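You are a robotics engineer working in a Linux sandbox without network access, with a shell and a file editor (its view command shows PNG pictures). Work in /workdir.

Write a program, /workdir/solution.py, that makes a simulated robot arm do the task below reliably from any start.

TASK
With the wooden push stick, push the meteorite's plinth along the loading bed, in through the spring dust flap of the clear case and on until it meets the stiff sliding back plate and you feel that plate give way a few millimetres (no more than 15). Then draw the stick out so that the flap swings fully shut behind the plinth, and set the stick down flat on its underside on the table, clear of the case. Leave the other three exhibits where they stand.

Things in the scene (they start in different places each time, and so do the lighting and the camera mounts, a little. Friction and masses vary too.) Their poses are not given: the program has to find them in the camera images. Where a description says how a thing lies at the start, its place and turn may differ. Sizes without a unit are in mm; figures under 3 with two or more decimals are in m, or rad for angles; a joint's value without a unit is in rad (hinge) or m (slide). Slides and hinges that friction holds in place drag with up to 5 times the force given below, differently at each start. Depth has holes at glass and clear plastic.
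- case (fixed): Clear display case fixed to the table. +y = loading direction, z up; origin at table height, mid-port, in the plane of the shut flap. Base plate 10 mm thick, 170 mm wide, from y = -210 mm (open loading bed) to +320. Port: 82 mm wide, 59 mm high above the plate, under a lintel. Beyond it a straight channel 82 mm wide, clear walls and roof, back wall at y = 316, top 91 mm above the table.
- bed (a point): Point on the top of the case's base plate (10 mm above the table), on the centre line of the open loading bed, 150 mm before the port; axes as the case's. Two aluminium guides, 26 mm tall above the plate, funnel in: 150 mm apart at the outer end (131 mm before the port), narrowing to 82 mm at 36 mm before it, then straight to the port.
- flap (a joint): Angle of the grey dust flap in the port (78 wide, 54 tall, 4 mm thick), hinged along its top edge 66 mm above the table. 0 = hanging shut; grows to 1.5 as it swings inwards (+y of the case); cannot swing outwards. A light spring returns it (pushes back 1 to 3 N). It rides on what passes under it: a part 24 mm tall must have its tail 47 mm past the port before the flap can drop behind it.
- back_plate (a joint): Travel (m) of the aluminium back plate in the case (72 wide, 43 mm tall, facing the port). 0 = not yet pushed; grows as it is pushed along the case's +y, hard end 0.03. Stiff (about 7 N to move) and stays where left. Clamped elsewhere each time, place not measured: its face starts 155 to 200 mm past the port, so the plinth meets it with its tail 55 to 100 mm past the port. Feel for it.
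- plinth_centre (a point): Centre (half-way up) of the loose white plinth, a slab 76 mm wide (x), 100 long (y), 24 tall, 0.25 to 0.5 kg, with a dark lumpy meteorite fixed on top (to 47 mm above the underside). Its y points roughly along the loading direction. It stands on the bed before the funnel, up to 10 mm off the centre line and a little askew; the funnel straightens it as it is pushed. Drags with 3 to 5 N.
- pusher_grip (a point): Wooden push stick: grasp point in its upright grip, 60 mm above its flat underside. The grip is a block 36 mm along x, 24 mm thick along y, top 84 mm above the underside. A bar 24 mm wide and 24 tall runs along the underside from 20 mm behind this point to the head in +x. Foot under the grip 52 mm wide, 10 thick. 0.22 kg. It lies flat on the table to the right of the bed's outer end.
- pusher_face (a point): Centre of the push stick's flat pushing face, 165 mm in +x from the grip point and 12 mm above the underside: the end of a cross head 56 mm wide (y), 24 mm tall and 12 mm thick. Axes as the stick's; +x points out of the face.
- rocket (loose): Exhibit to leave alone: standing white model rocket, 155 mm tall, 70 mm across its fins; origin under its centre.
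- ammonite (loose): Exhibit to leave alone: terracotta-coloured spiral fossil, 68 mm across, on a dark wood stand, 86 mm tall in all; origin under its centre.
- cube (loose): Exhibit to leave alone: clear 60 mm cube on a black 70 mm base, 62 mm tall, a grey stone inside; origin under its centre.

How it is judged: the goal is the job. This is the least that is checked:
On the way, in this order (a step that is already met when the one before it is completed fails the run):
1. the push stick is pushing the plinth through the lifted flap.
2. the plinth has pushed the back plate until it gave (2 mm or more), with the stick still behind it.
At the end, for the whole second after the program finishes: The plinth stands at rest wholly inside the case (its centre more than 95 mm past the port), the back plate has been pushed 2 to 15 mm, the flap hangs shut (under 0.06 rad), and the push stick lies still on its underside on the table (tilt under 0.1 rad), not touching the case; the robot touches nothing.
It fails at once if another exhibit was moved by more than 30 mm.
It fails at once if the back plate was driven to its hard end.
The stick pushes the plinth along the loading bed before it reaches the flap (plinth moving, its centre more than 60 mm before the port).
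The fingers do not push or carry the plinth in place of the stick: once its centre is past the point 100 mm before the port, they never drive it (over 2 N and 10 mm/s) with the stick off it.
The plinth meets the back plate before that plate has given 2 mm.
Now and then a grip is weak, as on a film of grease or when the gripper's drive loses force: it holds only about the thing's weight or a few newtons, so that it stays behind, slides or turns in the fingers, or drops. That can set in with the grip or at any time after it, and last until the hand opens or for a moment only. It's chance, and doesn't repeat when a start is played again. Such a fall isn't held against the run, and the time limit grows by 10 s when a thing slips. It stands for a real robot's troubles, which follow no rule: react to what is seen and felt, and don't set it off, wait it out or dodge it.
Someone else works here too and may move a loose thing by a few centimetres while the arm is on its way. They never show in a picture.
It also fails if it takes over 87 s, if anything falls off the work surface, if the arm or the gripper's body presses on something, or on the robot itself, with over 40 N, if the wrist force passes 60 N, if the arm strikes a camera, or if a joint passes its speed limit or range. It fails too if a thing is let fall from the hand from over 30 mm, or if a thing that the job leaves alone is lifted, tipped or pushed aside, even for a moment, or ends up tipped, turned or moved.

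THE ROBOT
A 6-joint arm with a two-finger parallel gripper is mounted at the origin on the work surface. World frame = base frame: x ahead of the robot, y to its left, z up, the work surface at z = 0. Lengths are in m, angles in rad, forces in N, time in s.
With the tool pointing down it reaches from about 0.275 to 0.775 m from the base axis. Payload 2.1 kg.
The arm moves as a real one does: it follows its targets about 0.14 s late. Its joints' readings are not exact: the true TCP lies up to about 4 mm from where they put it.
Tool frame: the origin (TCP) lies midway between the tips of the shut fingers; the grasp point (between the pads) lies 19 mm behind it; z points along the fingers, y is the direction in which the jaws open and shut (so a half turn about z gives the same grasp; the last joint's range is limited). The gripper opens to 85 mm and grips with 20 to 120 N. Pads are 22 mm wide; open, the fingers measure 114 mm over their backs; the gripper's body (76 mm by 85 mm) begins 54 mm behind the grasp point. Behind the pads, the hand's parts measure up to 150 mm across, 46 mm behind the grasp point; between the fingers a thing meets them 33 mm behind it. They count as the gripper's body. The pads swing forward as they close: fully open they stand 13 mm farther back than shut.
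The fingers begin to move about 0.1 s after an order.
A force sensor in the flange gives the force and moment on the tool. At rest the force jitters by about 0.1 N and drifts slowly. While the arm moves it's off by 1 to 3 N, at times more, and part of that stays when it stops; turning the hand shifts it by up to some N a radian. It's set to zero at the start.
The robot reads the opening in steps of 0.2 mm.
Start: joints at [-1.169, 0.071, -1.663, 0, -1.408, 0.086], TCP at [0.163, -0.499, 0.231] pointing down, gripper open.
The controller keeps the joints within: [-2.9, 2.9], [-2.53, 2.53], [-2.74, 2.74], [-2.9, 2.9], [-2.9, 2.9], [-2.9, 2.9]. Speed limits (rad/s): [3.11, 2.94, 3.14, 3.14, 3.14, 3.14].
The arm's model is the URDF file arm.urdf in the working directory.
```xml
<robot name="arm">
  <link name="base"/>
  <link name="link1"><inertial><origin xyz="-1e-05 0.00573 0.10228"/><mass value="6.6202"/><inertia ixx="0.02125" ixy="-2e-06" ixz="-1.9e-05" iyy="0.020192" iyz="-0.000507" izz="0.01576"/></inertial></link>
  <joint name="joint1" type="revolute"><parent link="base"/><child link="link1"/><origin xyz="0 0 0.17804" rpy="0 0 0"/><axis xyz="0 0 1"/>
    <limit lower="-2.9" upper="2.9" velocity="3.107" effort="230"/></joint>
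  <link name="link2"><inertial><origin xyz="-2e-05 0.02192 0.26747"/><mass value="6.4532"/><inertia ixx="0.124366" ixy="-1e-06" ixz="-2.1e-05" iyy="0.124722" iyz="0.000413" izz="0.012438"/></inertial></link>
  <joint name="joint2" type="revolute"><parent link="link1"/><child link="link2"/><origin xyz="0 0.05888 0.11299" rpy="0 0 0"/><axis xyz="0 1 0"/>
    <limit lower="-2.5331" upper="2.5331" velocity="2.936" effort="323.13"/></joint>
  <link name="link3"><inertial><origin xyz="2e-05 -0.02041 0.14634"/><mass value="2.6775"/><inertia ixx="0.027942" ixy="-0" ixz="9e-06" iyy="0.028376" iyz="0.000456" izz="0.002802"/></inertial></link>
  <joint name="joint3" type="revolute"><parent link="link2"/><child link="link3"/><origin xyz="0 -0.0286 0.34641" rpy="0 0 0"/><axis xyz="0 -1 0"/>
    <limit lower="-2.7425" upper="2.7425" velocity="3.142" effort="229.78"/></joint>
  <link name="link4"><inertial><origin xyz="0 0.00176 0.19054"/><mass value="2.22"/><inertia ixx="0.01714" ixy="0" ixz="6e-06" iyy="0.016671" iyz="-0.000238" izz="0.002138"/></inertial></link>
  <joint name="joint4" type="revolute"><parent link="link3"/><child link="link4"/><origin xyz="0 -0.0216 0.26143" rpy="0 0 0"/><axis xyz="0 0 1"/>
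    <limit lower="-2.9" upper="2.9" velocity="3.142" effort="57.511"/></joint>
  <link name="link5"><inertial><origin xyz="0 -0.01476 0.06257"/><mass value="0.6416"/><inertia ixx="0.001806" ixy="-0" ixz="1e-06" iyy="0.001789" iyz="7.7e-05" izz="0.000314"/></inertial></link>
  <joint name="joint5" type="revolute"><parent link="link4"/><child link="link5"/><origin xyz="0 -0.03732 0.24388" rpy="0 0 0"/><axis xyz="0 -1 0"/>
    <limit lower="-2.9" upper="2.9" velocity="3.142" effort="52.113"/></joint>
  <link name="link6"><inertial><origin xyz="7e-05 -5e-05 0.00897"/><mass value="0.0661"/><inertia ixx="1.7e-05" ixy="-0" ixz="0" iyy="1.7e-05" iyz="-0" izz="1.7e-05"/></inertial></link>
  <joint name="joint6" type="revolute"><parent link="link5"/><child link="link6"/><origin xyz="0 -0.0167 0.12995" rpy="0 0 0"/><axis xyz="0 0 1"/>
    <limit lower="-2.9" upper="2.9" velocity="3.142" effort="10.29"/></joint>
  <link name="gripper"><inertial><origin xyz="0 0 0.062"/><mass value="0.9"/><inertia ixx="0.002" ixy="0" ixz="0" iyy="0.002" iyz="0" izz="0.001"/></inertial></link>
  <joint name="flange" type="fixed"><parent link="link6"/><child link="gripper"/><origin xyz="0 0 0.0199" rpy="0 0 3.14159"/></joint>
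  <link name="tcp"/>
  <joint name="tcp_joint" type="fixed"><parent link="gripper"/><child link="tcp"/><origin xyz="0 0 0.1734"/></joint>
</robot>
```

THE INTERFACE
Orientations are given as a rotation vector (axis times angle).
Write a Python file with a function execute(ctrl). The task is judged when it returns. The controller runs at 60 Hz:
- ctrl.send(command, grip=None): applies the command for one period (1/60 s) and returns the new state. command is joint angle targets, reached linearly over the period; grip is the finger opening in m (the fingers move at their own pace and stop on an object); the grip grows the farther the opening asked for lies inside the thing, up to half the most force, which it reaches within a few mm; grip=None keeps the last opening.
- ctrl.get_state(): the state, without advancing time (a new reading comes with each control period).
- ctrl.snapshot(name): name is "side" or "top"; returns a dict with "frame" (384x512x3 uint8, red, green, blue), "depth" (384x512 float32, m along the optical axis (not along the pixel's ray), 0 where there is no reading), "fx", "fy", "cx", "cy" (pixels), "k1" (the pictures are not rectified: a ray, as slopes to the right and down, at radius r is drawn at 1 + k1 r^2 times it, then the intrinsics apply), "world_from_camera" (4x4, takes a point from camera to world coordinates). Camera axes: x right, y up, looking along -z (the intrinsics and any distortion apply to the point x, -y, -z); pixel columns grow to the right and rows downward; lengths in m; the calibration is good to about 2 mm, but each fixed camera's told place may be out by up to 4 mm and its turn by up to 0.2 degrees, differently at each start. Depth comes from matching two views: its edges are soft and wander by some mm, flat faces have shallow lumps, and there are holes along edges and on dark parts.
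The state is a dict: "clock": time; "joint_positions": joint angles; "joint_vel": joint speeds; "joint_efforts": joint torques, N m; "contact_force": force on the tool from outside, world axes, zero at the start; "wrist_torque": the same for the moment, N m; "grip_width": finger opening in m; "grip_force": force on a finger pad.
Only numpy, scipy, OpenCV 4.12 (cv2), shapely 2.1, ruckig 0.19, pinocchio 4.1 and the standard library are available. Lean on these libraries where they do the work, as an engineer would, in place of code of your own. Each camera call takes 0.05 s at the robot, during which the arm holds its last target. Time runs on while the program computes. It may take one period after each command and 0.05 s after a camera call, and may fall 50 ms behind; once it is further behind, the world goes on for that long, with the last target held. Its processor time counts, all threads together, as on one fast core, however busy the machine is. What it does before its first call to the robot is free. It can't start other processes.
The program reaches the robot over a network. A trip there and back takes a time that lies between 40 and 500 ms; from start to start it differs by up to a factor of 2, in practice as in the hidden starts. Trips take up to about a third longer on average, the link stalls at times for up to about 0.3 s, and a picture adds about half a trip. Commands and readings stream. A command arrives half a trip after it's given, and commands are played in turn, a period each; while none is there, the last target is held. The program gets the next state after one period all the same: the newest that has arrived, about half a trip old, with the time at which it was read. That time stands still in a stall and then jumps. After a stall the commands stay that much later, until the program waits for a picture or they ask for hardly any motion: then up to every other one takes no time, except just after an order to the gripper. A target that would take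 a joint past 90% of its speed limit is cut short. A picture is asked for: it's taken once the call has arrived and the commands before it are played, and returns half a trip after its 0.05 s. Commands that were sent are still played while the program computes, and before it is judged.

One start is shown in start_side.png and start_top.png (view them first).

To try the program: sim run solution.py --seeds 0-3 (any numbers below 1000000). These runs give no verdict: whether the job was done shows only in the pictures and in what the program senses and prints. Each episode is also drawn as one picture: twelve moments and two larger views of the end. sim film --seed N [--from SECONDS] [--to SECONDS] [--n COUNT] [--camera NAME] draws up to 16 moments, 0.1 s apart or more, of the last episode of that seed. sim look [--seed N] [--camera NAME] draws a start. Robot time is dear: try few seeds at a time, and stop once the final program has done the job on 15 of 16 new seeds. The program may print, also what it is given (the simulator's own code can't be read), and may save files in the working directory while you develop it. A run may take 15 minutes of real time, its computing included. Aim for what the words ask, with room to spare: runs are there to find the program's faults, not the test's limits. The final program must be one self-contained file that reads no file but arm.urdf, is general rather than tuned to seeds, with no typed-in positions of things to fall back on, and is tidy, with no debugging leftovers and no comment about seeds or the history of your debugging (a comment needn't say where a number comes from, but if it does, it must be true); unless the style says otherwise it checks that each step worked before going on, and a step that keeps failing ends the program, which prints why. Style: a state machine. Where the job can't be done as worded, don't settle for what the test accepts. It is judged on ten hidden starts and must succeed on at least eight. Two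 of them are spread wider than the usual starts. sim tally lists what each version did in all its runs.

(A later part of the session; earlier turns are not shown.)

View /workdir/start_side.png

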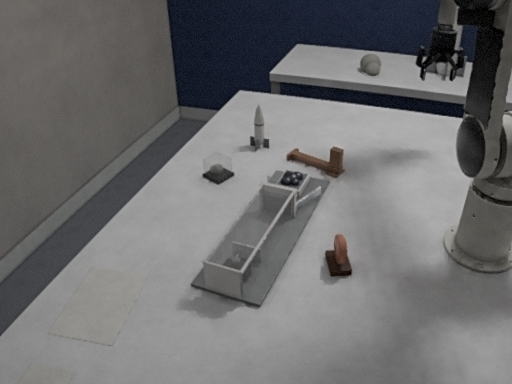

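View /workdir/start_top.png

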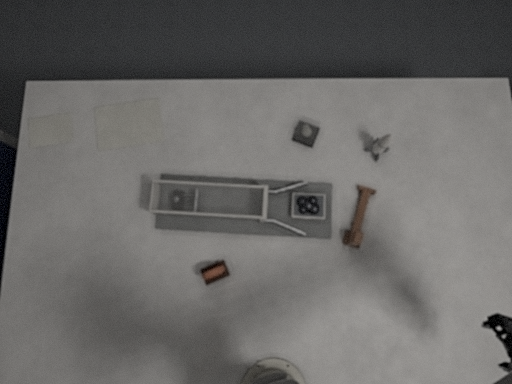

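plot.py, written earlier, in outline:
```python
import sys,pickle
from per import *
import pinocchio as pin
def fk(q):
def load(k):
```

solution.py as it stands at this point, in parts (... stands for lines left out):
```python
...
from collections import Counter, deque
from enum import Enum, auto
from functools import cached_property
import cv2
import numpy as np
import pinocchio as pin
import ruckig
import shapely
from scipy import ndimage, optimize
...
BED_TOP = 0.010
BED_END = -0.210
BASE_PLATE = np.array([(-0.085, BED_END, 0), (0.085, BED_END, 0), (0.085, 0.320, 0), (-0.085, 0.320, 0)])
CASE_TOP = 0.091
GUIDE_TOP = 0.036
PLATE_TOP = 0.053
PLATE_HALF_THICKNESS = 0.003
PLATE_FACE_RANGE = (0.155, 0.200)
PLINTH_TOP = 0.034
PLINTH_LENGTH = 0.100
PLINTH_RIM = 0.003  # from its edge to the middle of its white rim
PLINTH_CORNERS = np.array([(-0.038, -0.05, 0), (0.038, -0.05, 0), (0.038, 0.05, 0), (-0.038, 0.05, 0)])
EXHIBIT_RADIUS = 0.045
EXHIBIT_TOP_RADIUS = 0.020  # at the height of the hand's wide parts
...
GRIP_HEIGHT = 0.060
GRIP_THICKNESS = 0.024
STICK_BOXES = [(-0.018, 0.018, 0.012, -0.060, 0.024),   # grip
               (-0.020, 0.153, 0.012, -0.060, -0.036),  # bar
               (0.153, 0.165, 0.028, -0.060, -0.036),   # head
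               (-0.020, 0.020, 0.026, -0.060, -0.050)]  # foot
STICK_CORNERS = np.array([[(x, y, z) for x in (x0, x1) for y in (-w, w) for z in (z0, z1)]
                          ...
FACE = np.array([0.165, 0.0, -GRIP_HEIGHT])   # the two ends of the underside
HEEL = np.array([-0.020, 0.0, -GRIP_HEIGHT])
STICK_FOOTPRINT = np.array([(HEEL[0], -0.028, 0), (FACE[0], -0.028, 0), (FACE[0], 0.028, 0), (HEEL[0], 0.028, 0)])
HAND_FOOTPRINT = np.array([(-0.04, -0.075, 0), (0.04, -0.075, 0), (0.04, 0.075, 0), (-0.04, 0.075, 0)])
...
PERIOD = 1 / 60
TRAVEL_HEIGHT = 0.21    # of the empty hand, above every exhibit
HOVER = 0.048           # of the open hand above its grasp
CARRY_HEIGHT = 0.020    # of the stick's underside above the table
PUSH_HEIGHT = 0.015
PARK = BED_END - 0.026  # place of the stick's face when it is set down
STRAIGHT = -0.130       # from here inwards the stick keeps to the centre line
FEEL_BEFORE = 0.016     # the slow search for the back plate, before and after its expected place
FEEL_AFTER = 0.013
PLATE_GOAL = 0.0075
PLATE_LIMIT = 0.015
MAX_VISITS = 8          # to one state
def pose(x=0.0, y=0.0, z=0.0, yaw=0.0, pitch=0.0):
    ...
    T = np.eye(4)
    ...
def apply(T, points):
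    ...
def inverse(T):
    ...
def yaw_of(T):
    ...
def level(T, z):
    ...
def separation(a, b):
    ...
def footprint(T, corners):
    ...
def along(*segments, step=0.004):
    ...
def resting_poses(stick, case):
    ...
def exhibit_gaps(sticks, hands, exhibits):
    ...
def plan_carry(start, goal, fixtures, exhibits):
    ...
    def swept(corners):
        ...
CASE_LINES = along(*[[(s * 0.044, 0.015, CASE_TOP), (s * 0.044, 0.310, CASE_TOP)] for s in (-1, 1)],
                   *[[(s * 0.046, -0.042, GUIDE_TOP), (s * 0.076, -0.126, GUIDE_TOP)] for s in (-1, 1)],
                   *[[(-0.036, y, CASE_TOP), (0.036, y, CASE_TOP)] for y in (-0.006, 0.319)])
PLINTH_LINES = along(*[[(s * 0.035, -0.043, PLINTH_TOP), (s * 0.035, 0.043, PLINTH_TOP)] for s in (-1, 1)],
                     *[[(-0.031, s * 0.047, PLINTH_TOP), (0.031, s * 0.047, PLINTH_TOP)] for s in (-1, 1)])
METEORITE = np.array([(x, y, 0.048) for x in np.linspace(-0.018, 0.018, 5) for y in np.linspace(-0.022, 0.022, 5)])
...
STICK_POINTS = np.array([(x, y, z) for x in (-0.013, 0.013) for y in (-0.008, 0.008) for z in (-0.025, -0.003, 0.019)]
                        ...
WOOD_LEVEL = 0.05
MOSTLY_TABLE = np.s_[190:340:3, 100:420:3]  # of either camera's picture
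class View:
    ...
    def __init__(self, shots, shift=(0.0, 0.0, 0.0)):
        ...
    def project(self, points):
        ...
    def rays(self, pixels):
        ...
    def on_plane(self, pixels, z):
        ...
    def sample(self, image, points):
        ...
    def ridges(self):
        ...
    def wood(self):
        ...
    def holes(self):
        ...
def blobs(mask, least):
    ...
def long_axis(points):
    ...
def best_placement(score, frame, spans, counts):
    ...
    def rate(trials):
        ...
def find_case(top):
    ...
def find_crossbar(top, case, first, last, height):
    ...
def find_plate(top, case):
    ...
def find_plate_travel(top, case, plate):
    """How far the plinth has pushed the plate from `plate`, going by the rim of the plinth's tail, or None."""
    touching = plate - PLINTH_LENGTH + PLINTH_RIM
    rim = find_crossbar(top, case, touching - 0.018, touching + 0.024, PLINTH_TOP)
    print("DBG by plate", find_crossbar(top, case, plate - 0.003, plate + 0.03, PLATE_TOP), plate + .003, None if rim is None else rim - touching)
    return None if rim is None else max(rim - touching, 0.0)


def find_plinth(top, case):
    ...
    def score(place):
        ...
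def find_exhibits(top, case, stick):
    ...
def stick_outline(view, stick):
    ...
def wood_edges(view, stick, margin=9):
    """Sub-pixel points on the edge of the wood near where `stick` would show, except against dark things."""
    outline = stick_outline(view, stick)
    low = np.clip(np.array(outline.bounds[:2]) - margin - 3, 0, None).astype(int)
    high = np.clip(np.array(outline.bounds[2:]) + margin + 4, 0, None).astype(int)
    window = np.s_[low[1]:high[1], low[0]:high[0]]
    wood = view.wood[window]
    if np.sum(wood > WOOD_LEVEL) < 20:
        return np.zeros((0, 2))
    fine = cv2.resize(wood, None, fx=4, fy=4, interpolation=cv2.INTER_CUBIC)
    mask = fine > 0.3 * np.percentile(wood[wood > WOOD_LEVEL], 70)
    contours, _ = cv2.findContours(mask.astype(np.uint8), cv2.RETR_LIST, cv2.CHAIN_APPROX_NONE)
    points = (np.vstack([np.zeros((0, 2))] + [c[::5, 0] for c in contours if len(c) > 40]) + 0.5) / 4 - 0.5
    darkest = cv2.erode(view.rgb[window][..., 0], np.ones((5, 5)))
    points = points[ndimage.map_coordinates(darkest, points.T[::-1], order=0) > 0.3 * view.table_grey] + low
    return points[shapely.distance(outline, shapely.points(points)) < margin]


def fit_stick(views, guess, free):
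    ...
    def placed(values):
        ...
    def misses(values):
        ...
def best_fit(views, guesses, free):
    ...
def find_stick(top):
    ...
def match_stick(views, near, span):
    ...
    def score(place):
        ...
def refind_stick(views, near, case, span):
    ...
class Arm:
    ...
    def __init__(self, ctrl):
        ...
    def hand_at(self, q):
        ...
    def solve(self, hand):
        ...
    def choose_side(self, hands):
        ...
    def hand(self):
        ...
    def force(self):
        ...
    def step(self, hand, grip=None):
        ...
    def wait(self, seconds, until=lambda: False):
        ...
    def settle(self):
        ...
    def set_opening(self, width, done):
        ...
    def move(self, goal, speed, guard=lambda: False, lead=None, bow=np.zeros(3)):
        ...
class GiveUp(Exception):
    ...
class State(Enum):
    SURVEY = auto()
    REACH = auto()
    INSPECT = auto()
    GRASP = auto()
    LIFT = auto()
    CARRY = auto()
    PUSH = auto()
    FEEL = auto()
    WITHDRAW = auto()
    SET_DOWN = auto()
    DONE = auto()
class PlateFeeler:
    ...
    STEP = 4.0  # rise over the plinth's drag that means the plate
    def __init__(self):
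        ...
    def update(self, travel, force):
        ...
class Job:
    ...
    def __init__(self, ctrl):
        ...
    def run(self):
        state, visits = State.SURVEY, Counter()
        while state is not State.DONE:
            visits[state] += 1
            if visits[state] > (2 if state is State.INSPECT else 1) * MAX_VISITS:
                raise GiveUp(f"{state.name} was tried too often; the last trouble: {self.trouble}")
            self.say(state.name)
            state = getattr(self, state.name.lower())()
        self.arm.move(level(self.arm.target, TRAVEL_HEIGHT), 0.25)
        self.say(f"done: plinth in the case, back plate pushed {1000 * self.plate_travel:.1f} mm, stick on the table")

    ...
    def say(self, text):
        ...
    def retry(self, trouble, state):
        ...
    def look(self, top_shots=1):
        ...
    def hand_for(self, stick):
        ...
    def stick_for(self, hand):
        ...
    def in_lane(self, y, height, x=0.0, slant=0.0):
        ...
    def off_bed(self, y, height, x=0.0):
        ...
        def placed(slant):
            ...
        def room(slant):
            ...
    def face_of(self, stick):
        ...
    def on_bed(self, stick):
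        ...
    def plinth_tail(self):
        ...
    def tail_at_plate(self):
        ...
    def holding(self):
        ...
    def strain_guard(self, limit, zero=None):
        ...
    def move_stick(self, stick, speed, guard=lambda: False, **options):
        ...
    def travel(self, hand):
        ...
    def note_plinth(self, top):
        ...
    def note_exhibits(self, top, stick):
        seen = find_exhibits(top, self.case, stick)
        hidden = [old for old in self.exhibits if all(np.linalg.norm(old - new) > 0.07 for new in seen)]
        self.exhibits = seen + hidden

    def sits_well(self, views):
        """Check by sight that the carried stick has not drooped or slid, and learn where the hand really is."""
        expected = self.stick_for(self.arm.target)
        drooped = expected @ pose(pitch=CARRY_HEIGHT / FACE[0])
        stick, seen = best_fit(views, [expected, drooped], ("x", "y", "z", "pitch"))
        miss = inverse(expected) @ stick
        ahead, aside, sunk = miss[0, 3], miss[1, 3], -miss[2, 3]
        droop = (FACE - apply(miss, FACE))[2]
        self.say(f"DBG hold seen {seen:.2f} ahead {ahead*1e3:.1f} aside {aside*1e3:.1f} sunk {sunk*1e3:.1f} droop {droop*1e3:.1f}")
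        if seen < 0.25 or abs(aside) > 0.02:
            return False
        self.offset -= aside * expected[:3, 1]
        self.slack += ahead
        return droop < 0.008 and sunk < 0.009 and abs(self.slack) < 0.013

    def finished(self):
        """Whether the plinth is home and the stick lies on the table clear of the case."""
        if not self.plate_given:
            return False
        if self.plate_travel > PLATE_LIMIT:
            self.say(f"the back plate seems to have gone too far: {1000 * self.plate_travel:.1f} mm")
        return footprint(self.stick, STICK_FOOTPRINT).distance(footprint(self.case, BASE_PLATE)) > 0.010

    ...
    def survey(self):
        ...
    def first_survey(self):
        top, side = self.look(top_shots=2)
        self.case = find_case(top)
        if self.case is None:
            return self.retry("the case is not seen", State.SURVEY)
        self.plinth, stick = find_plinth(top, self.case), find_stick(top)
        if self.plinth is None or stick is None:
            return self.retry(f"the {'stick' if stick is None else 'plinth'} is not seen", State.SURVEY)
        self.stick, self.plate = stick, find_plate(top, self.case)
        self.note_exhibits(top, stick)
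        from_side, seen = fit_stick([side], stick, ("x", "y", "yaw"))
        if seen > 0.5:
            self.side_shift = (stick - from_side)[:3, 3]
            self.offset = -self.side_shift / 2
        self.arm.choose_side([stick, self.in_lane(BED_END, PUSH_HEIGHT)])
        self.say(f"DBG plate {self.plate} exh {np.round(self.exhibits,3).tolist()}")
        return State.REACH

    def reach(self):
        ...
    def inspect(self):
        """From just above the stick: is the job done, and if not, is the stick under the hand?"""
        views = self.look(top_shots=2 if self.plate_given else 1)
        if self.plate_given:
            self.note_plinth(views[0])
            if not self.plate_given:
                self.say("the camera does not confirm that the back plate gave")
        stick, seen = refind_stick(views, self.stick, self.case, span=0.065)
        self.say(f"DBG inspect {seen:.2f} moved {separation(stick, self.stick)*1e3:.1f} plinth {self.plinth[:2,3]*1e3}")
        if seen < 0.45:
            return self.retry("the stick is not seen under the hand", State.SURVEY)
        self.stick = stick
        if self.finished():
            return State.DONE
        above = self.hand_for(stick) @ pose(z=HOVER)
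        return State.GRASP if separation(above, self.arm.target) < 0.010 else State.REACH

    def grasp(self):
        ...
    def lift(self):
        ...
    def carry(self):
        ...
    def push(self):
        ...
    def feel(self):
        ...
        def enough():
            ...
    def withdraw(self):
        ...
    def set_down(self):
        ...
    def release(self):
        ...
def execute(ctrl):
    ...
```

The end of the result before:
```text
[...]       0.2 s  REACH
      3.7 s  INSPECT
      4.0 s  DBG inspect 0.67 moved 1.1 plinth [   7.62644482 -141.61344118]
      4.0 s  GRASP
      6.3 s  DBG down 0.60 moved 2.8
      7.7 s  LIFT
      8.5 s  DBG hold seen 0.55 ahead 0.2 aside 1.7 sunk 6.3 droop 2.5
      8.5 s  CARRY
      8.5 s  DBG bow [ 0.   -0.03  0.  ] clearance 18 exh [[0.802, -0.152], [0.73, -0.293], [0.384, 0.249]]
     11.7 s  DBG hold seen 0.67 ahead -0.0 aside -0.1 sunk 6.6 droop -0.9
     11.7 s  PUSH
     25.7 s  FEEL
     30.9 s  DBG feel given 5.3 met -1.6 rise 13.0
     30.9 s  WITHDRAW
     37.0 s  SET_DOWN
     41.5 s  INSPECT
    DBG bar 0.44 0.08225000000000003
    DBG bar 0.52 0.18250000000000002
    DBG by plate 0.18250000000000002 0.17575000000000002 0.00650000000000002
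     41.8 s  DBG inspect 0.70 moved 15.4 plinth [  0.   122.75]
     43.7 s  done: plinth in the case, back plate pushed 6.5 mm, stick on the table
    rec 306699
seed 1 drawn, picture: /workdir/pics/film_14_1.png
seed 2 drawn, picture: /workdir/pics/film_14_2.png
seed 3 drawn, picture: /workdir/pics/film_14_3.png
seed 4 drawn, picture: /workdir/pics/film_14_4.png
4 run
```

```bash
cd /workdir; cat > t5.py <<'E'
import sys,pickle
from solution import *
from plot import fk
tiles=[]
tool=pose(z=-0.019) @ np.diag([-1.0, 1.0, -1.0, 1.0])
for k in sys.argv[1:]:
    log,shots=pickle.load(open(f'data/r_{k}.pkl','rb'))
    top=View([shots[0][2],shots[1][2]]); st=find_stick(top); s2,_=fit_stick([View([shots[2][2]])],st,("x","y","yaw")); shift=(st-s2)[:3,3]; print(shift)
    idx=[i for i,s in enumerate(shots) if s[0]=='side']
    for i in idx[:6]:
        views=[View([shots[i-1][2]]),View([shots[i][2]],shift)]
        H=fk(log[shots[i][1]-1][0])@inverse(tool)
        if np.cos(yaw_of(H)-.8)<0: H=H@pose(yaw=np.pi)
        if H[2,3]>.095: H=st if i<8 else level(H,.06)
        s,seen=fit_stick(views,H,("x","y","z","pitch")); m=inverse(H)@s; print(i,np.round(m[:3,3]*1e3,1),round(-m[2,0],3),round(seen,2))
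        for v in views:
            o=np.array(stick_outline(v,s).exterior.coords); c=(o.min(0)+o.max(0))/2; lo=(c-45).astype(int)
            im=cv2.resize(cv2.convertScaleAbs(v.rgb[...,::-1],alpha=1.5)[lo[1]:lo[1]+90,lo[0]:lo[0]+90],None,fx=5,fy=5,interpolation=cv2.INTER_CUBIC)
            cv2.polylines(im,[np.round((o-lo+.5)*5-.5).astype(np.int32)],True,(255,255,0),1)
            for p in wood_edges(v,H): cv2.circle(im,tuple(np.round((p-lo+.5)*5-.5).astype(int).tolist()),1,(0,0,255),-1)
            tiles.append(im)
while len(tiles)%4: tiles.append(tiles[0]*0)
cv2.imwrite('m.png',np.vstack([np.hstack(tiles[i:i+4]) for i in range(0,len(tiles),4)]))
E
python3 t5.py 306699; python3 plot.py 306699 0 60
```

View /workdir/m.png

View /workdir/p.png

```text
[0.0004742  0.00149225 0.        ]
2 [ 0.2 -0.1 -0.2] 0.0 0.99
4 [-0.3 -0.6 -1. ] 0.0 0.69
6 [ 0.5  0.4 -0.1] 0.013 0.6
8 [ 0.3  2.4 -6.4] -0.024 0.55
10 [ 2.7 -0.1 -6.6] -0.045 0.68
13 [ 2.  -0.2 -6.1] -0.044 0.72
```

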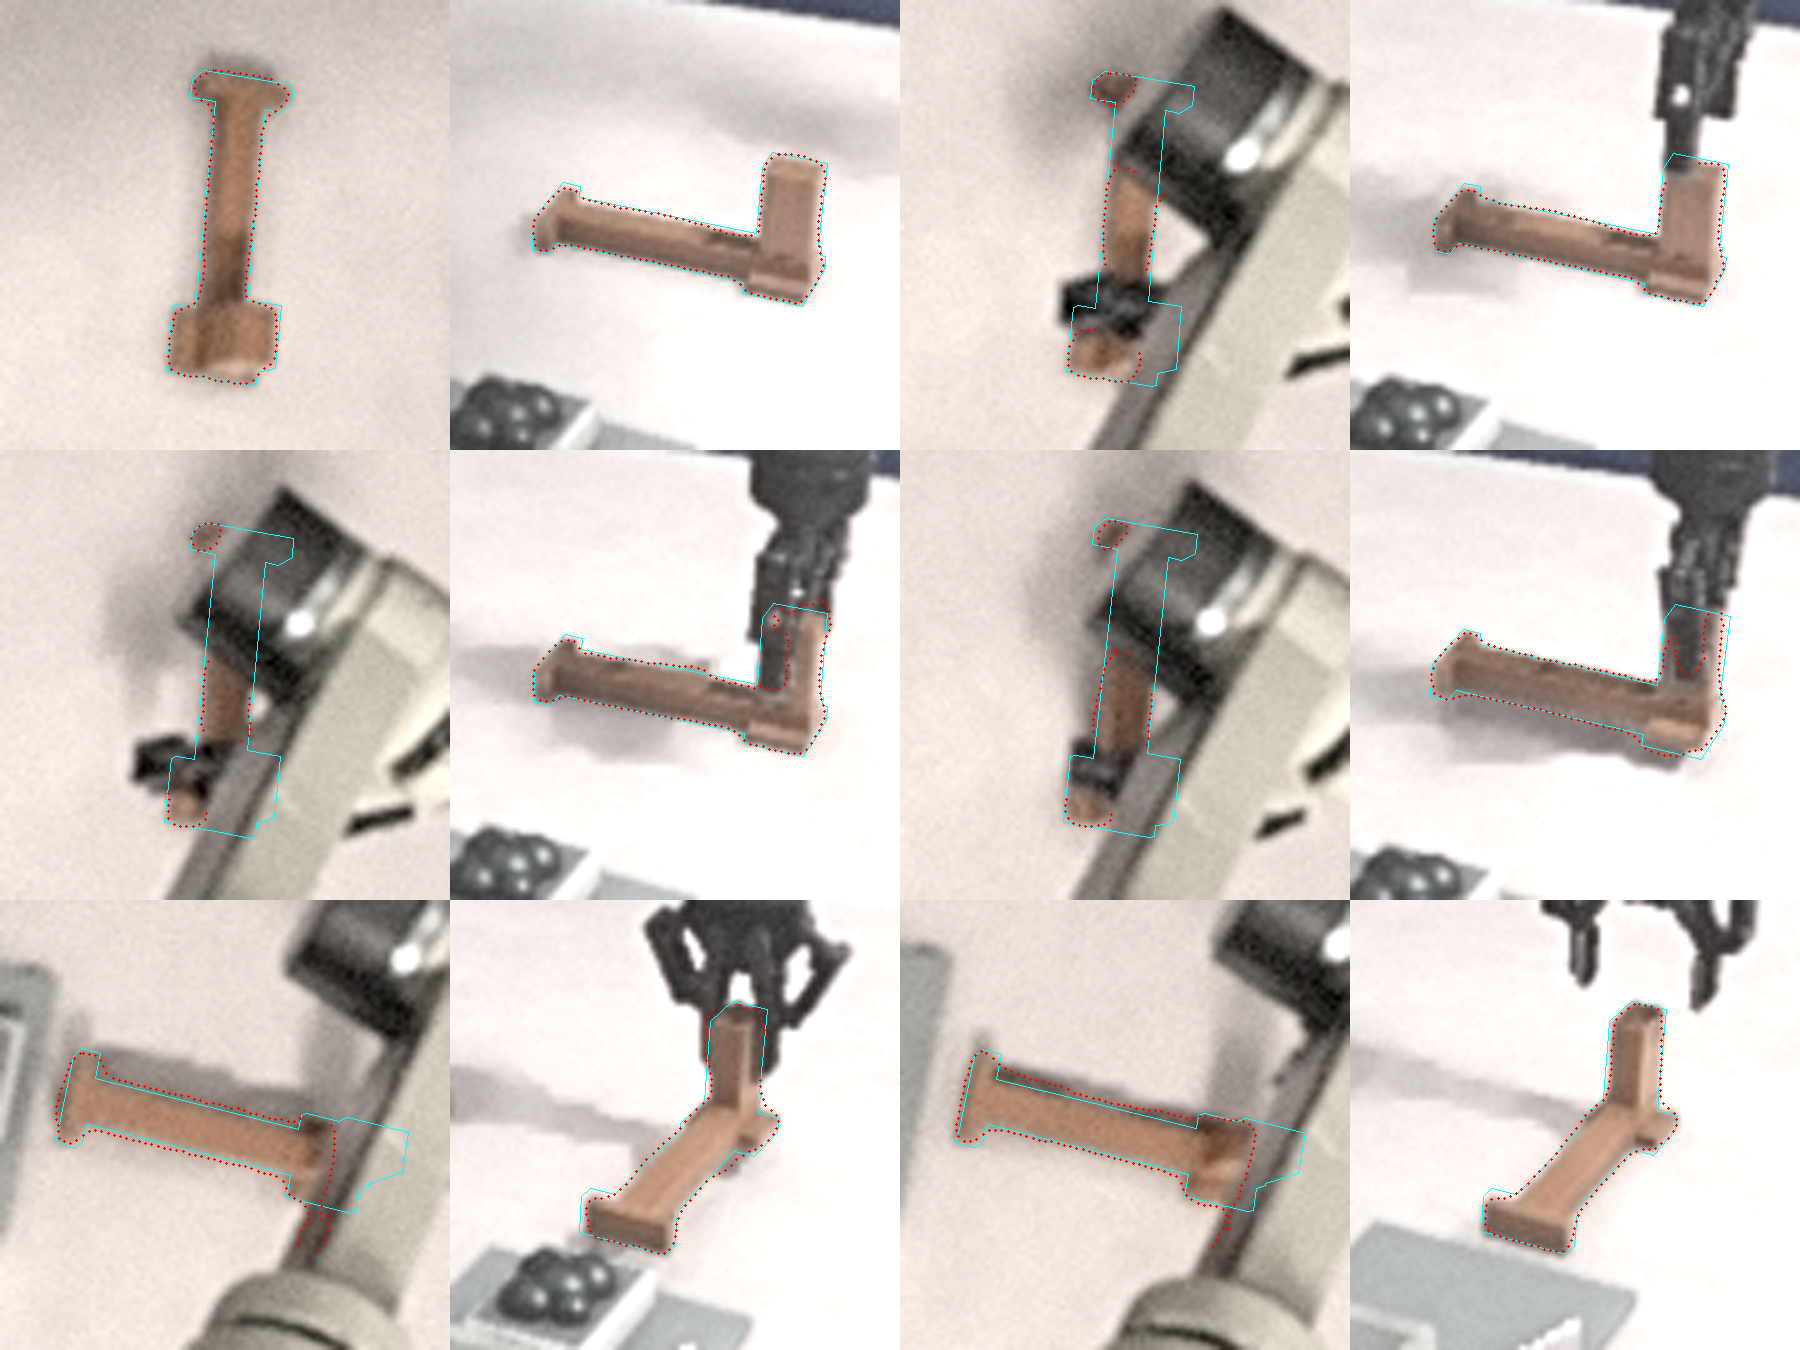

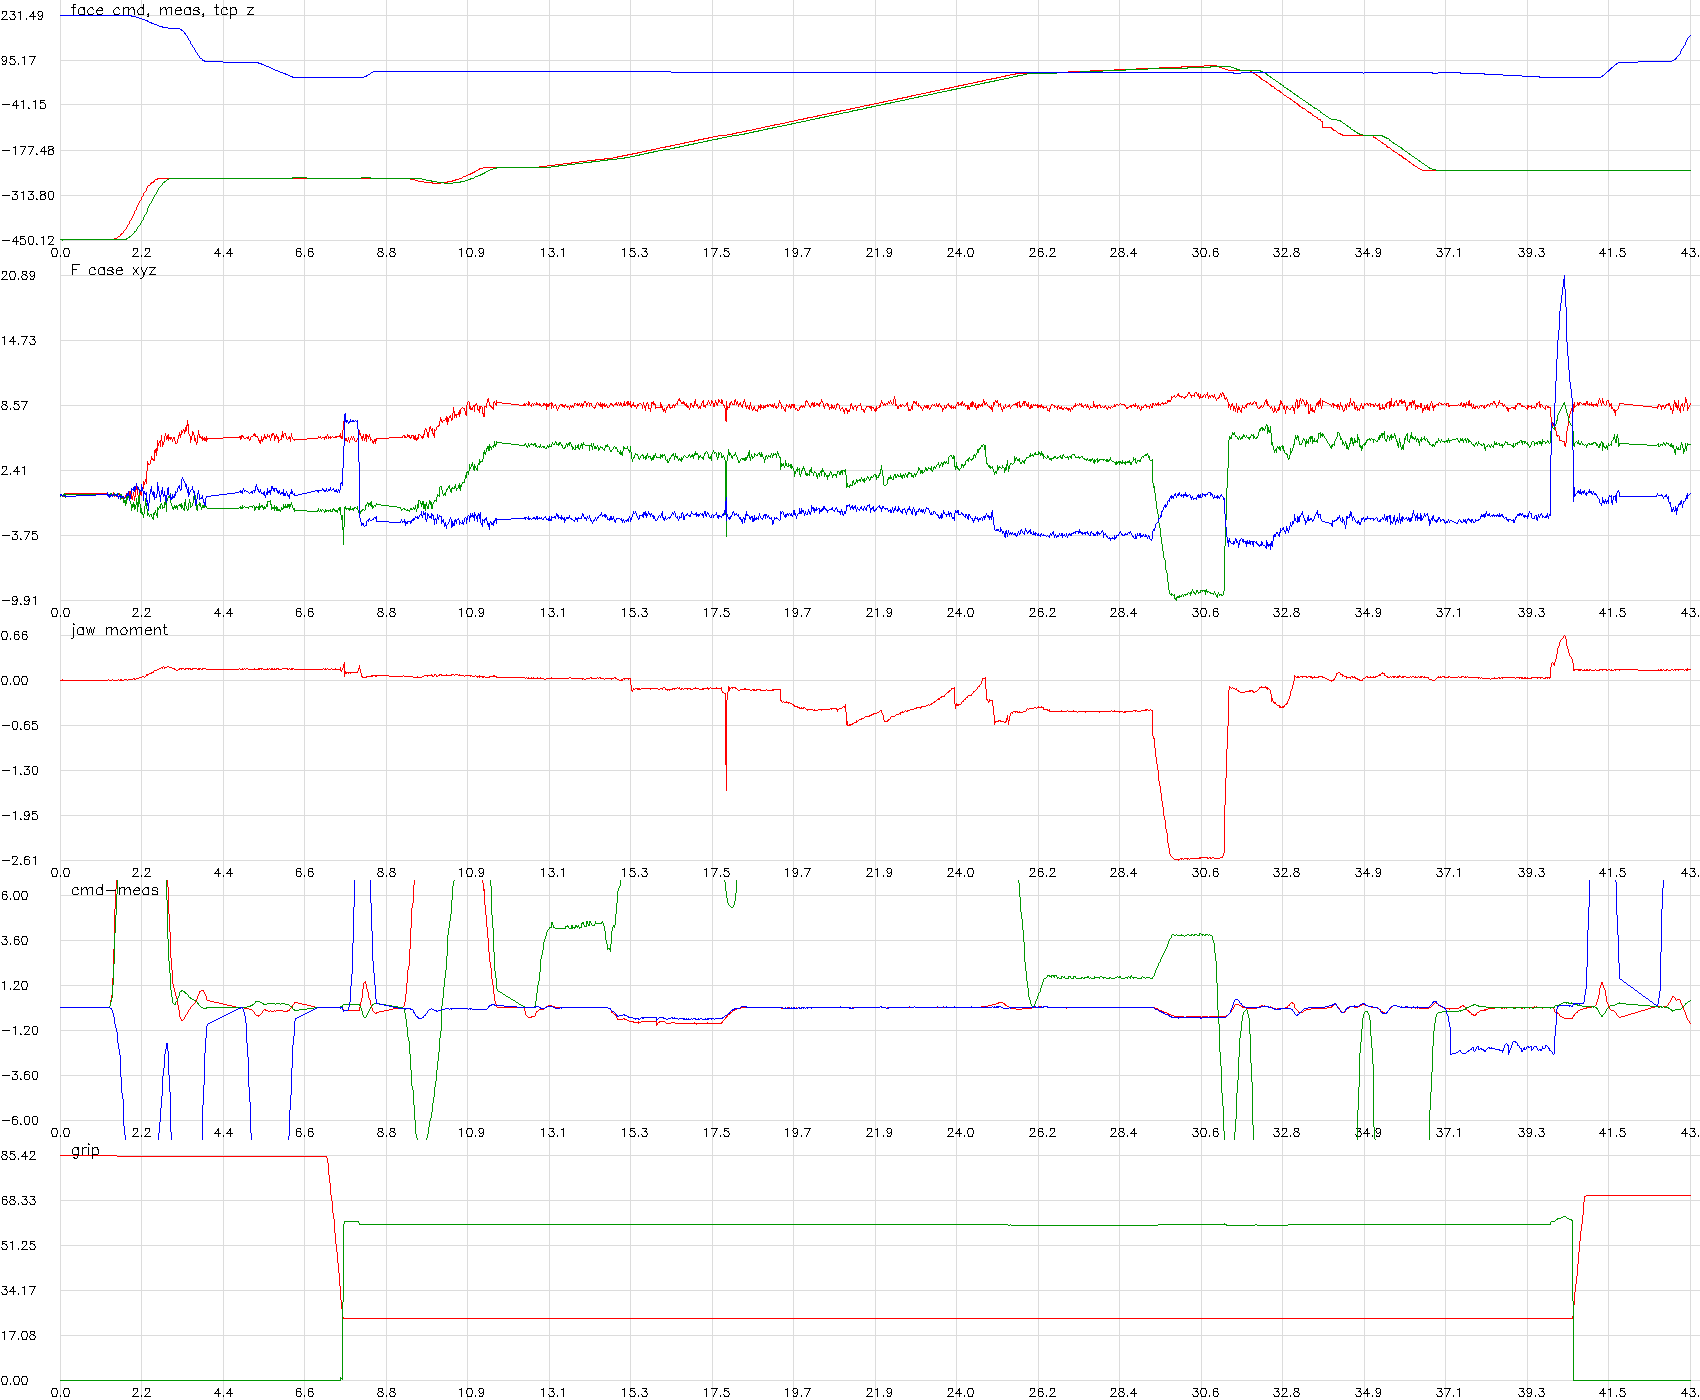

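```bash
cd /workdir; cat > t6.py <<'E'
import sys,pickle,solution
from solution import *
from plot import fk
np.set_printoptions(suppress=True,linewidth=200)
tool=pose(z=-0.019) @ np.diag([-1.0, 1.0, -1.0, 1.0])
R={k:pickle.load(open(f'data/r_{k}.pkl','rb')) for k in (304561,314075,328389,306699)}
def mk(c,sig):
    def wood(self):
        b=self.rgb/np.median(self.rgb[MOSTLY_TABLE],axis=(0,1)); r,g,bl=cv2.split(cv2.GaussianBlur(b,(0,0),sig))
        return (r-bl)/(r+g+bl+c)*(1.8+c)/2.1
    return wood
src=open('solution.py').read()
for c,lev in ((.3,.3),(1.5,.35),(5,.4),(5,.5),(50,.45),(50,.55)):
    ns={}; exec(src.replace('0.3 * np.percentile',f'{lev} * np.percentile'),ns); V=ns['View']; p=cached_property(mk(c,.6)); p.__set_name__(V,'wood'); V.wood=p
    out=[]
    for k,(log,shots) in R.items():
        top=V([shots[0][2],shots[1][2]]); st=ns['find_stick'](top); s2,_=ns['fit_stick']([V([shots[2][2]])],st,("x","y","yaw")); shift=(st-s2)[:3,3]
        for i in [i for i,s in enumerate(shots) if s[0]=='side']:
            H=fk(log[shots[i][1]-1][0])@inverse(tool)
            if np.cos(yaw_of(H)-.8)<0: H=H@pose(yaw=np.pi)
            if abs(H[2,3]-.08)>.002: continue
            s,seen=ns['best_fit']([V([shots[i-1][2]]),V([shots[i][2]],shift)],[H,H@pose(pitch=.12)],("x","y","z","pitch")); m=inverse(H)@s
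            out.append((-m[2,3]*1e3,(FACE-apply(m,FACE))[2]*1e3,seen*100))
    print(c,lev); print(np.round(np.array(out).T,1))
E
python3 t6.py
```

```text
0.3 0.3
[[ 3.1  1.   0.9  0.7 -3.2  6.4  6.6]
 [-0.7 -2.2  1.3 -0.6  2.5  2.5 -0.9]
 [56.2 54.5 66.2 51.7 57.3 54.9 67.7]]
1.5 0.35
[[ 2.3  1.5  1.  -0.1 -4.7  5.   5.9]
 [-0.5 -2.9  1.1 -0.6  2.2  1.8 -0.7]
 [55.5 54.5 64.3 51.4 56.4 56.  65.5]]
5 0.4
[[ 1.9  1.6  0.7 -0.1 -3.4  4.7  6.8]
 [-1.  -3.3  1.1  0.   2.5  1.5 -1.2]
 [55.1 56.3 62.4 50.3 56.9 56.4 64.8]]
5 0.5
[[ 2.2  2.6  0.6 -0.6 -2.7  4.2  6.5]
 [-0.8 -2.2  1.1  0.7  2.7  2.  -2.7]
 [53.6 53.4 61.6 47.4 57.4 51.4 63.2]]
50 0.45
[[ 1.9  1.2  0.6 -1.  -4.4  4.4  5.3]
 [-0.3 -2.6  1.2 -0.7  2.   0.6 -2.9]
 [55.5 53.7 61.2 48.4 58.9 56.  63.6]]
50 0.55
[[ 1.5  1.5  0.9 -0.3 -0.8  5.1  6.1]
 [-1.1 -2.2  1.3  0.9  1.8  1.7 -3.9]
 [53.2 52.  60.5 46.7 54.7 50.6 58.8]]
```

```bash
cd /workdir; python3 - <<'E'
s=open('solution.py').read()
def rep(a,b):
    global s
    assert s.count(a)==1,(s.count(a),a); s=s.replace(a,b)
rep("droop < 0.008 and sunk < 0.009","droop < 0.009 and sunk < 0.014")
rep('''        seen = find_exhibits(top, self.case, stick)
        hidden = [old for old in self.exhibits if all(np.linalg.norm(old - new) > 0.07 for new in seen)]
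        self.exhibits = seen + hidden
''','''        """Follow the known exhibits, should one have been moved. New blobs are the fringe of the arm overhead."""
        seen = find_exhibits(top, self.case, stick)
        for i, known in enumerate(self.exhibits):
            nearest = min(seen, key=lambda centre: np.linalg.norm(centre - known), default=known)
            if np.linalg.norm(nearest - known) < 0.06:
                self.exhibits[i] = nearest
''')
rep('''        self.note_exhibits(top, stick)
        from_side''','''        self.exhibits = find_exhibits(top, self.case, stick)
        from_side''')
rep('''    print("DBG by plate", find_crossbar(top, case, plate - 0.003, plate + 0.03, PLATE_TOP), plate + .003, None if rim is None else rim - touching)
    return None if rim is None else max(rim - touching, 0.0)
''','''    if rim is not None:
        return max(rim - touching, 0.0)
    edge = find_crossbar(top, case, plate - 0.003, plate + 0.030, PLATE_TOP)
    return None if edge is None else max(edge - PLATE_HALF_THICKNESS - plate, 0.0)
''')
rep("going by the rim of the plinth's tail, or None.","by the plinth's tail rim or the plate's edge, or None.")
rep('''        if not self.plate_given:
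            return False
        if self.plate_travel > PLATE_LIMIT:
            self.say(f"the back plate seems to have gone too far: {1000 * self.plate_travel:.1f} mm")
        return footprint(self.stick, STICK_FOOTPRINT).distance(footprint(self.case, BASE_PLATE)) > 0.010
''','''        gap = footprint(self.stick, STICK_FOOTPRINT).distance(footprint(self.case, BASE_PLATE))
        return self.plate_given and gap > 0.010
''')
rep('''        self.say(f"done: plinth''','''        if self.plate_travel > PLATE_LIMIT:
            raise GiveUp(f"the back plate went too far: {1000 * self.plate_travel:.1f} mm")
        self.say(f"done: plinth''')
open('solution.py','w').write(s)
E
cat > inj.py <<'E'

_plain=execute
def execute(ctrl):
    import sys
    plan=list(FAULTS)
    class C:
        active=None; last=None; n=0
        def get_state(s): return ctrl.get_state()
        def snapshot(s,n): return ctrl.snapshot(n)
        def send(s,c,grip=None):
            f=sys._getframe(); names=[]; job=None
            while f: 
                names.append(f.f_code.co_name)
                if f.f_code.co_name=='run' and isinstance(f.f_locals.get('self'),Job): job=f.f_locals['self']
                f=f.f_back
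            if grip is not None and grip>0.03: s.active=None
            if s.active is not None:
                s.active-=1
                if s.active==0: s.active=None; grip=0.0; s.n=30
            elif plan and job and plan[0][0] in names and job.holding():
                y=job.face_of(job.stick_for(job.arm.target))[1]-(job.tail_at_plate()[0] if plan[0][0]=='feel' else 0)
                k=plan[0]; s.c=getattr(s,'c',0)+1
                if {'lift':True,'carry':s.c>k[1]*60,'withdraw':y<k[1]}.get(k[0],y>k[1]):
                    plan.pop(0); s.c=0; s.active=int(k[2]*60); grip=0.0248; print('INJECT',k,round(y,3))
            st=dict(ctrl.send(c,grip)); s.n-=1
            if s.active is not None or (s.n>0 and st['grip_width']>.022): st['grip_force']=60.; st['grip_width']=.024
            return st
    _plain(C())
E
t(){ (cat solution.py; echo "FAULTS=$2"; cat inj.py rec.py) > dev.py; sim run dev.py --seeds $1 | grep -v "DBG bar"; }
t 2 "[('lift',0,99),('push',-.17,1.6)]"; t 5 "[('carry',1.0,.6),('push',-.03,.7)]"; t 6 "[('feel',.005,99),('withdraw',.0,.7)]"
```

```text
seed 2: ran (67.93 s, 0.23 s of it while the program computed)
  peaks (forces smoothed over 0.04 s; joint_speed as a share of its limit): {'wrist_N': 21.29, 'joint_speed': 0.3}; upsets: ['pusher was moved 19 mm at 2.7 s']
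  printed:
      0.0 s  SURVEY
      0.2 s  DBG plate 0.18775000000000003 exh [[0.748, -0.331], [0.768, -0.083], [0.312, 0.163], [0.361, 0.802]]
      0.2 s  REACH
      3.6 s  INSPECT
      3.8 s  DBG inspect 0.74 moved 19.1 plinth [  -5.00388218 -143.20024967]
      3.8 s  REACH
      4.8 s  INSPECT
      5.1 s  DBG inspect 0.78 moved 0.6 plinth [  -5.00388218 -143.20024967]
      5.1 s  GRASP
      7.1 s  DBG down 0.68 moved 0.9
      8.4 s  LIFT
    INJECT ('lift', 0, 99) -0.446
      9.1 s  DBG hold seen 0.73 ahead -0.1 aside -0.2 sunk 19.5 droop 20.0
      9.1 s  the stick slipped as it was lifted
      9.1 s  SET_DOWN
     14.2 s  INSPECT
     14.4 s  DBG inspect 0.79 moved 20.0 plinth [  -5.00388218 -143.20024967]
     14.4 s  GRASP
     16.4 s  DBG down 0.66 moved 1.0
     17.7 s  LIFT
     18.5 s  DBG hold seen 0.68 ahead -0.3 aside 0.1 sunk 1.4 droop 1.1
     18.5 s  CARRY
     18.5 s  DBG bow [0. 0. 0.] clearance 18 exh [[0.748, -0.33], [0.768, -0.083], [0.315, 0.163], [0.361, 0.802]]
     21.0 s  DBG hold seen 0.60 ahead 0.8 aside -1.4 sunk 0.9 droop -3.3
     21.0 s  PUSH
    INJECT ('push', -0.17, 1.6) -0.17
     27.4 s  the stick slipped during the push
     27.4 s  SET_DOWN
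     29.4 s  SURVEY
     32.0 s  DBG refind 0.75 [  -4.59461747 -169.54671367   12.70570522] travel 0.0
     32.0 s  REACH
     35.2 s  GRASP
     37.4 s  LIFT
     38.1 s  PUSH
     49.4 s  FEEL
     54.6 s  DBG feel given 5.3 met -1.2 rise 12.9
     54.6 s  WITHDRAW
     60.7 s  SET_DOWN
     64.6 s  INSPECT
     64.9 s  DBG inspect 0.79 moved 15.3 plinth [  0.   137.75]
     66.5 s  done: plinth in the case, back plate pushed 5.5 mm, stick on the table
    rec 314075
seed 2 drawn, picture: /workdir/pics/film_15_2.png
1 run
seed 5: ran (72.57 s, 0.33 s of it while the program computed)
  peaks (forces smoothed over 0.04 s; joint_speed as a share of its limit): {'wrist_N': 20.82, 'joint_speed': 0.25}
  printed:
      0.0 s  SURVEY
      0.1 s  DBG plate 0.17225000000000001 exh [[0.951, 0.119], [0.951, 0.293], [0.791, -0.087], [0.671, -0.304], [0.378, 0.166]]
      0.1 s  REACH
      3.6 s  INSPECT
      3.8 s  DBG inspect 0.71 moved 2.5 plinth [ -10.00676893 -134.74836014]
      3.8 s  GRASP
      5.8 s  DBG down 0.58 moved 2.8
      6.9 s  LIFT
      7.7 s  DBG hold seen 0.54 ahead 0.1 aside 1.8 sunk 2.3 droop 0.8
      7.7 s  CARRY
      7.7 s  DBG bow [-0.03  0.    0.  ] clearance 18 exh [[0.951, 0.119], [0.951, 0.293], [0.791, -0.087], [0.673, -0.303], [0.375, 0.168]]
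    INJECT ('carry', 1.0, 0.6) -0.337
     10.6 s  DBG hold seen 0.72 ahead -4.9 aside -2.2 sunk 22.7 droop 19.1
     10.6 s  the stick slipped on the way to the bed
     10.6 s  SET_DOWN
     13.8 s  INSPECT
     14.0 s  DBG inspect 0.78 moved 20.3 plinth [ -10.09216062 -134.77573309]
     14.0 s  REACH
     14.9 s  INSPECT
     15.2 s  DBG inspect 0.78 moved 0.1 plinth [ -10.09216062 -134.77573309]
     15.2 s  GRASP
     17.1 s  DBG down 0.78 moved 0.5
     18.3 s  LIFT
     19.1 s  DBG hold seen 0.67 ahead -2.0 aside 0.1 sunk 4.9 droop 2.5
     19.1 s  CARRY
     19.1 s  DBG bow [-0.03 -0.03  0.  ] clearance 18 exh [[0.951, 0.119], [0.951, 0.293], [0.791, -0.087], [0.673, -0.303], [0.375, 0.173]]
     20.7 s  DBG hold seen 0.66 ahead 0.1 aside 0.6 sunk 5.9 droop 2.0
     20.7 s  PUSH
    INJECT ('push', -0.03, 0.7) -0.03
     34.8 s  FEEL
     41.5 s  DBG feel given 0.0 met -16.0 rise 11.9
     42.0 s  the stick slipped before the back plate gave
     42.0 s  SET_DOWN
     44.8 s  SURVEY
     47.5 s  DBG refind 0.39 [ 2.872987   65.96864524 10.        ] travel 0.0
     47.5 s  REACH
     50.8 s  GRASP
     52.9 s  LIFT
     53.4 s  PUSH
     54.0 s  FEEL
     59.8 s  DBG feel given 5.3 met -0.0 rise 13.9
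     59.8 s  WITHDRAW
     65.7 s  SET_DOWN
     69.4 s  INSPECT
     69.6 s  DBG inspect 0.79 moved 15.3 plinth [  0.   122.25]
     71.1 s  done: plinth in the case, back plate pushed 6.5 mm, stick on the table
    rec 315292
seed 5 drawn, picture: /workdir/pics/film_16_5.png
1 run
seed 6: stopped at 97.01 s: out of time (97.01 s, 0.23 s of it while the program computed)
  peaks (forces smoothed over 0.04 s; joint_speed as a share of its limit): {'wrist_N': 31.95, 'joint_speed': 0.37}
  printed:
      0.0 s  SURVEY
      0.2 s  DBG plate 0.18250000000000002 exh [[0.778, -0.08], [0.696, -0.387], [0.347, 0.797], [0.311, 0.148]]
      0.2 s  REACH
      3.5 s  INSPECT
      3.8 s  DBG inspect 0.78 moved 0.4 plinth [   4.03520846 -151.52403807]
      3.8 s  GRASP
      5.7 s  DBG down 0.60 moved 0.8
      6.9 s  LIFT
      7.8 s  DBG hold seen 0.54 ahead -2.0 aside 0.6 sunk 4.8 droop -1.1
      7.8 s  CARRY
      7.8 s  DBG bow [0. 0. 0.] clearance 19 exh [[0.778, -0.08], [0.695, -0.385], [0.349, 0.8], [0.311, 0.157]]
     10.2 s  DBG hold seen 0.54 ahead -1.0 aside 0.7 sunk 1.9 droop 9.0
     10.2 s  PUSH
     14.0 s  the push is blocked
     14.0 s  SET_DOWN
     17.3 s  INSPECT
     17.6 s  DBG inspect 0.62 moved 20.4 plinth [   4.02577749 -151.53494498]
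     17.6 s  REACH
     18.4 s  INSPECT
     18.7 s  DBG inspect 0.62 moved 0.6 plinth [   4.02577749 -151.53494498]
     18.7 s  GRASP
     20.6 s  DBG down 0.59 moved 1.1
     21.9 s  LIFT
     22.6 s  DBG hold seen 0.51 ahead -2.1 aside -0.0 sunk -0.4 droop -3.0
     22.6 s  CARRY
     22.6 s  DBG bow [ 0.   -0.09  0.  ] clearance 19 exh [[0.778, -0.08], [0.696, -0.386], [0.349, 0.8], [0.311, 0.154]]
     25.0 s  DBG hold seen 0.57 ahead -1.7 aside -0.8 sunk 0.8 droop 0.9
     25.0 s  PUSH
     50.6 s  FEEL
    INJECT ('feel', 0.005, 99) 0.005
     55.6 s  DBG feel given 3.2 met 0.4 rise 13.3
     56.1 s  the stick slipped before the back plate gave
     56.1 s  SET_DOWN
     58.8 s  SURVEY
     61.4 s  DBG refind 0.36 [-3.46364639 85.84151551 10.        ] travel 3.3
     61.4 s  REACH
     64.5 s  GRASP
     66.7 s  LIFT
     67.1 s  PUSH
     68.0 s  FEEL
     73.0 s  DBG feel given 2.1 met 0.9 rise 13.6
     73.0 s  WITHDRAW
    INJECT ('withdraw', 0.0, 0.7) -0.0
     76.2 s  the stick slipped or caught as it was drawn out
     76.2 s  SET_DOWN
     78.0 s  SURVEY
     80.6 s  DBG refind 0.55 [-2.66715187 -4.1177562  10.        ] travel 6.8
     80.6 s  REACH
     83.8 s  GRASP
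     86.0 s  LIFT
     86.4 s  WITHDRAW
     91.0 s  SET_DOWN
     95.2 s  INSPECT
     95.5 s  DBG inspect 0.75 moved 15.7 plinth [  0.   135.75]
    rec 343051
seed 6 drawn, picture: /workdir/pics/film_17_6.png
1 run
```

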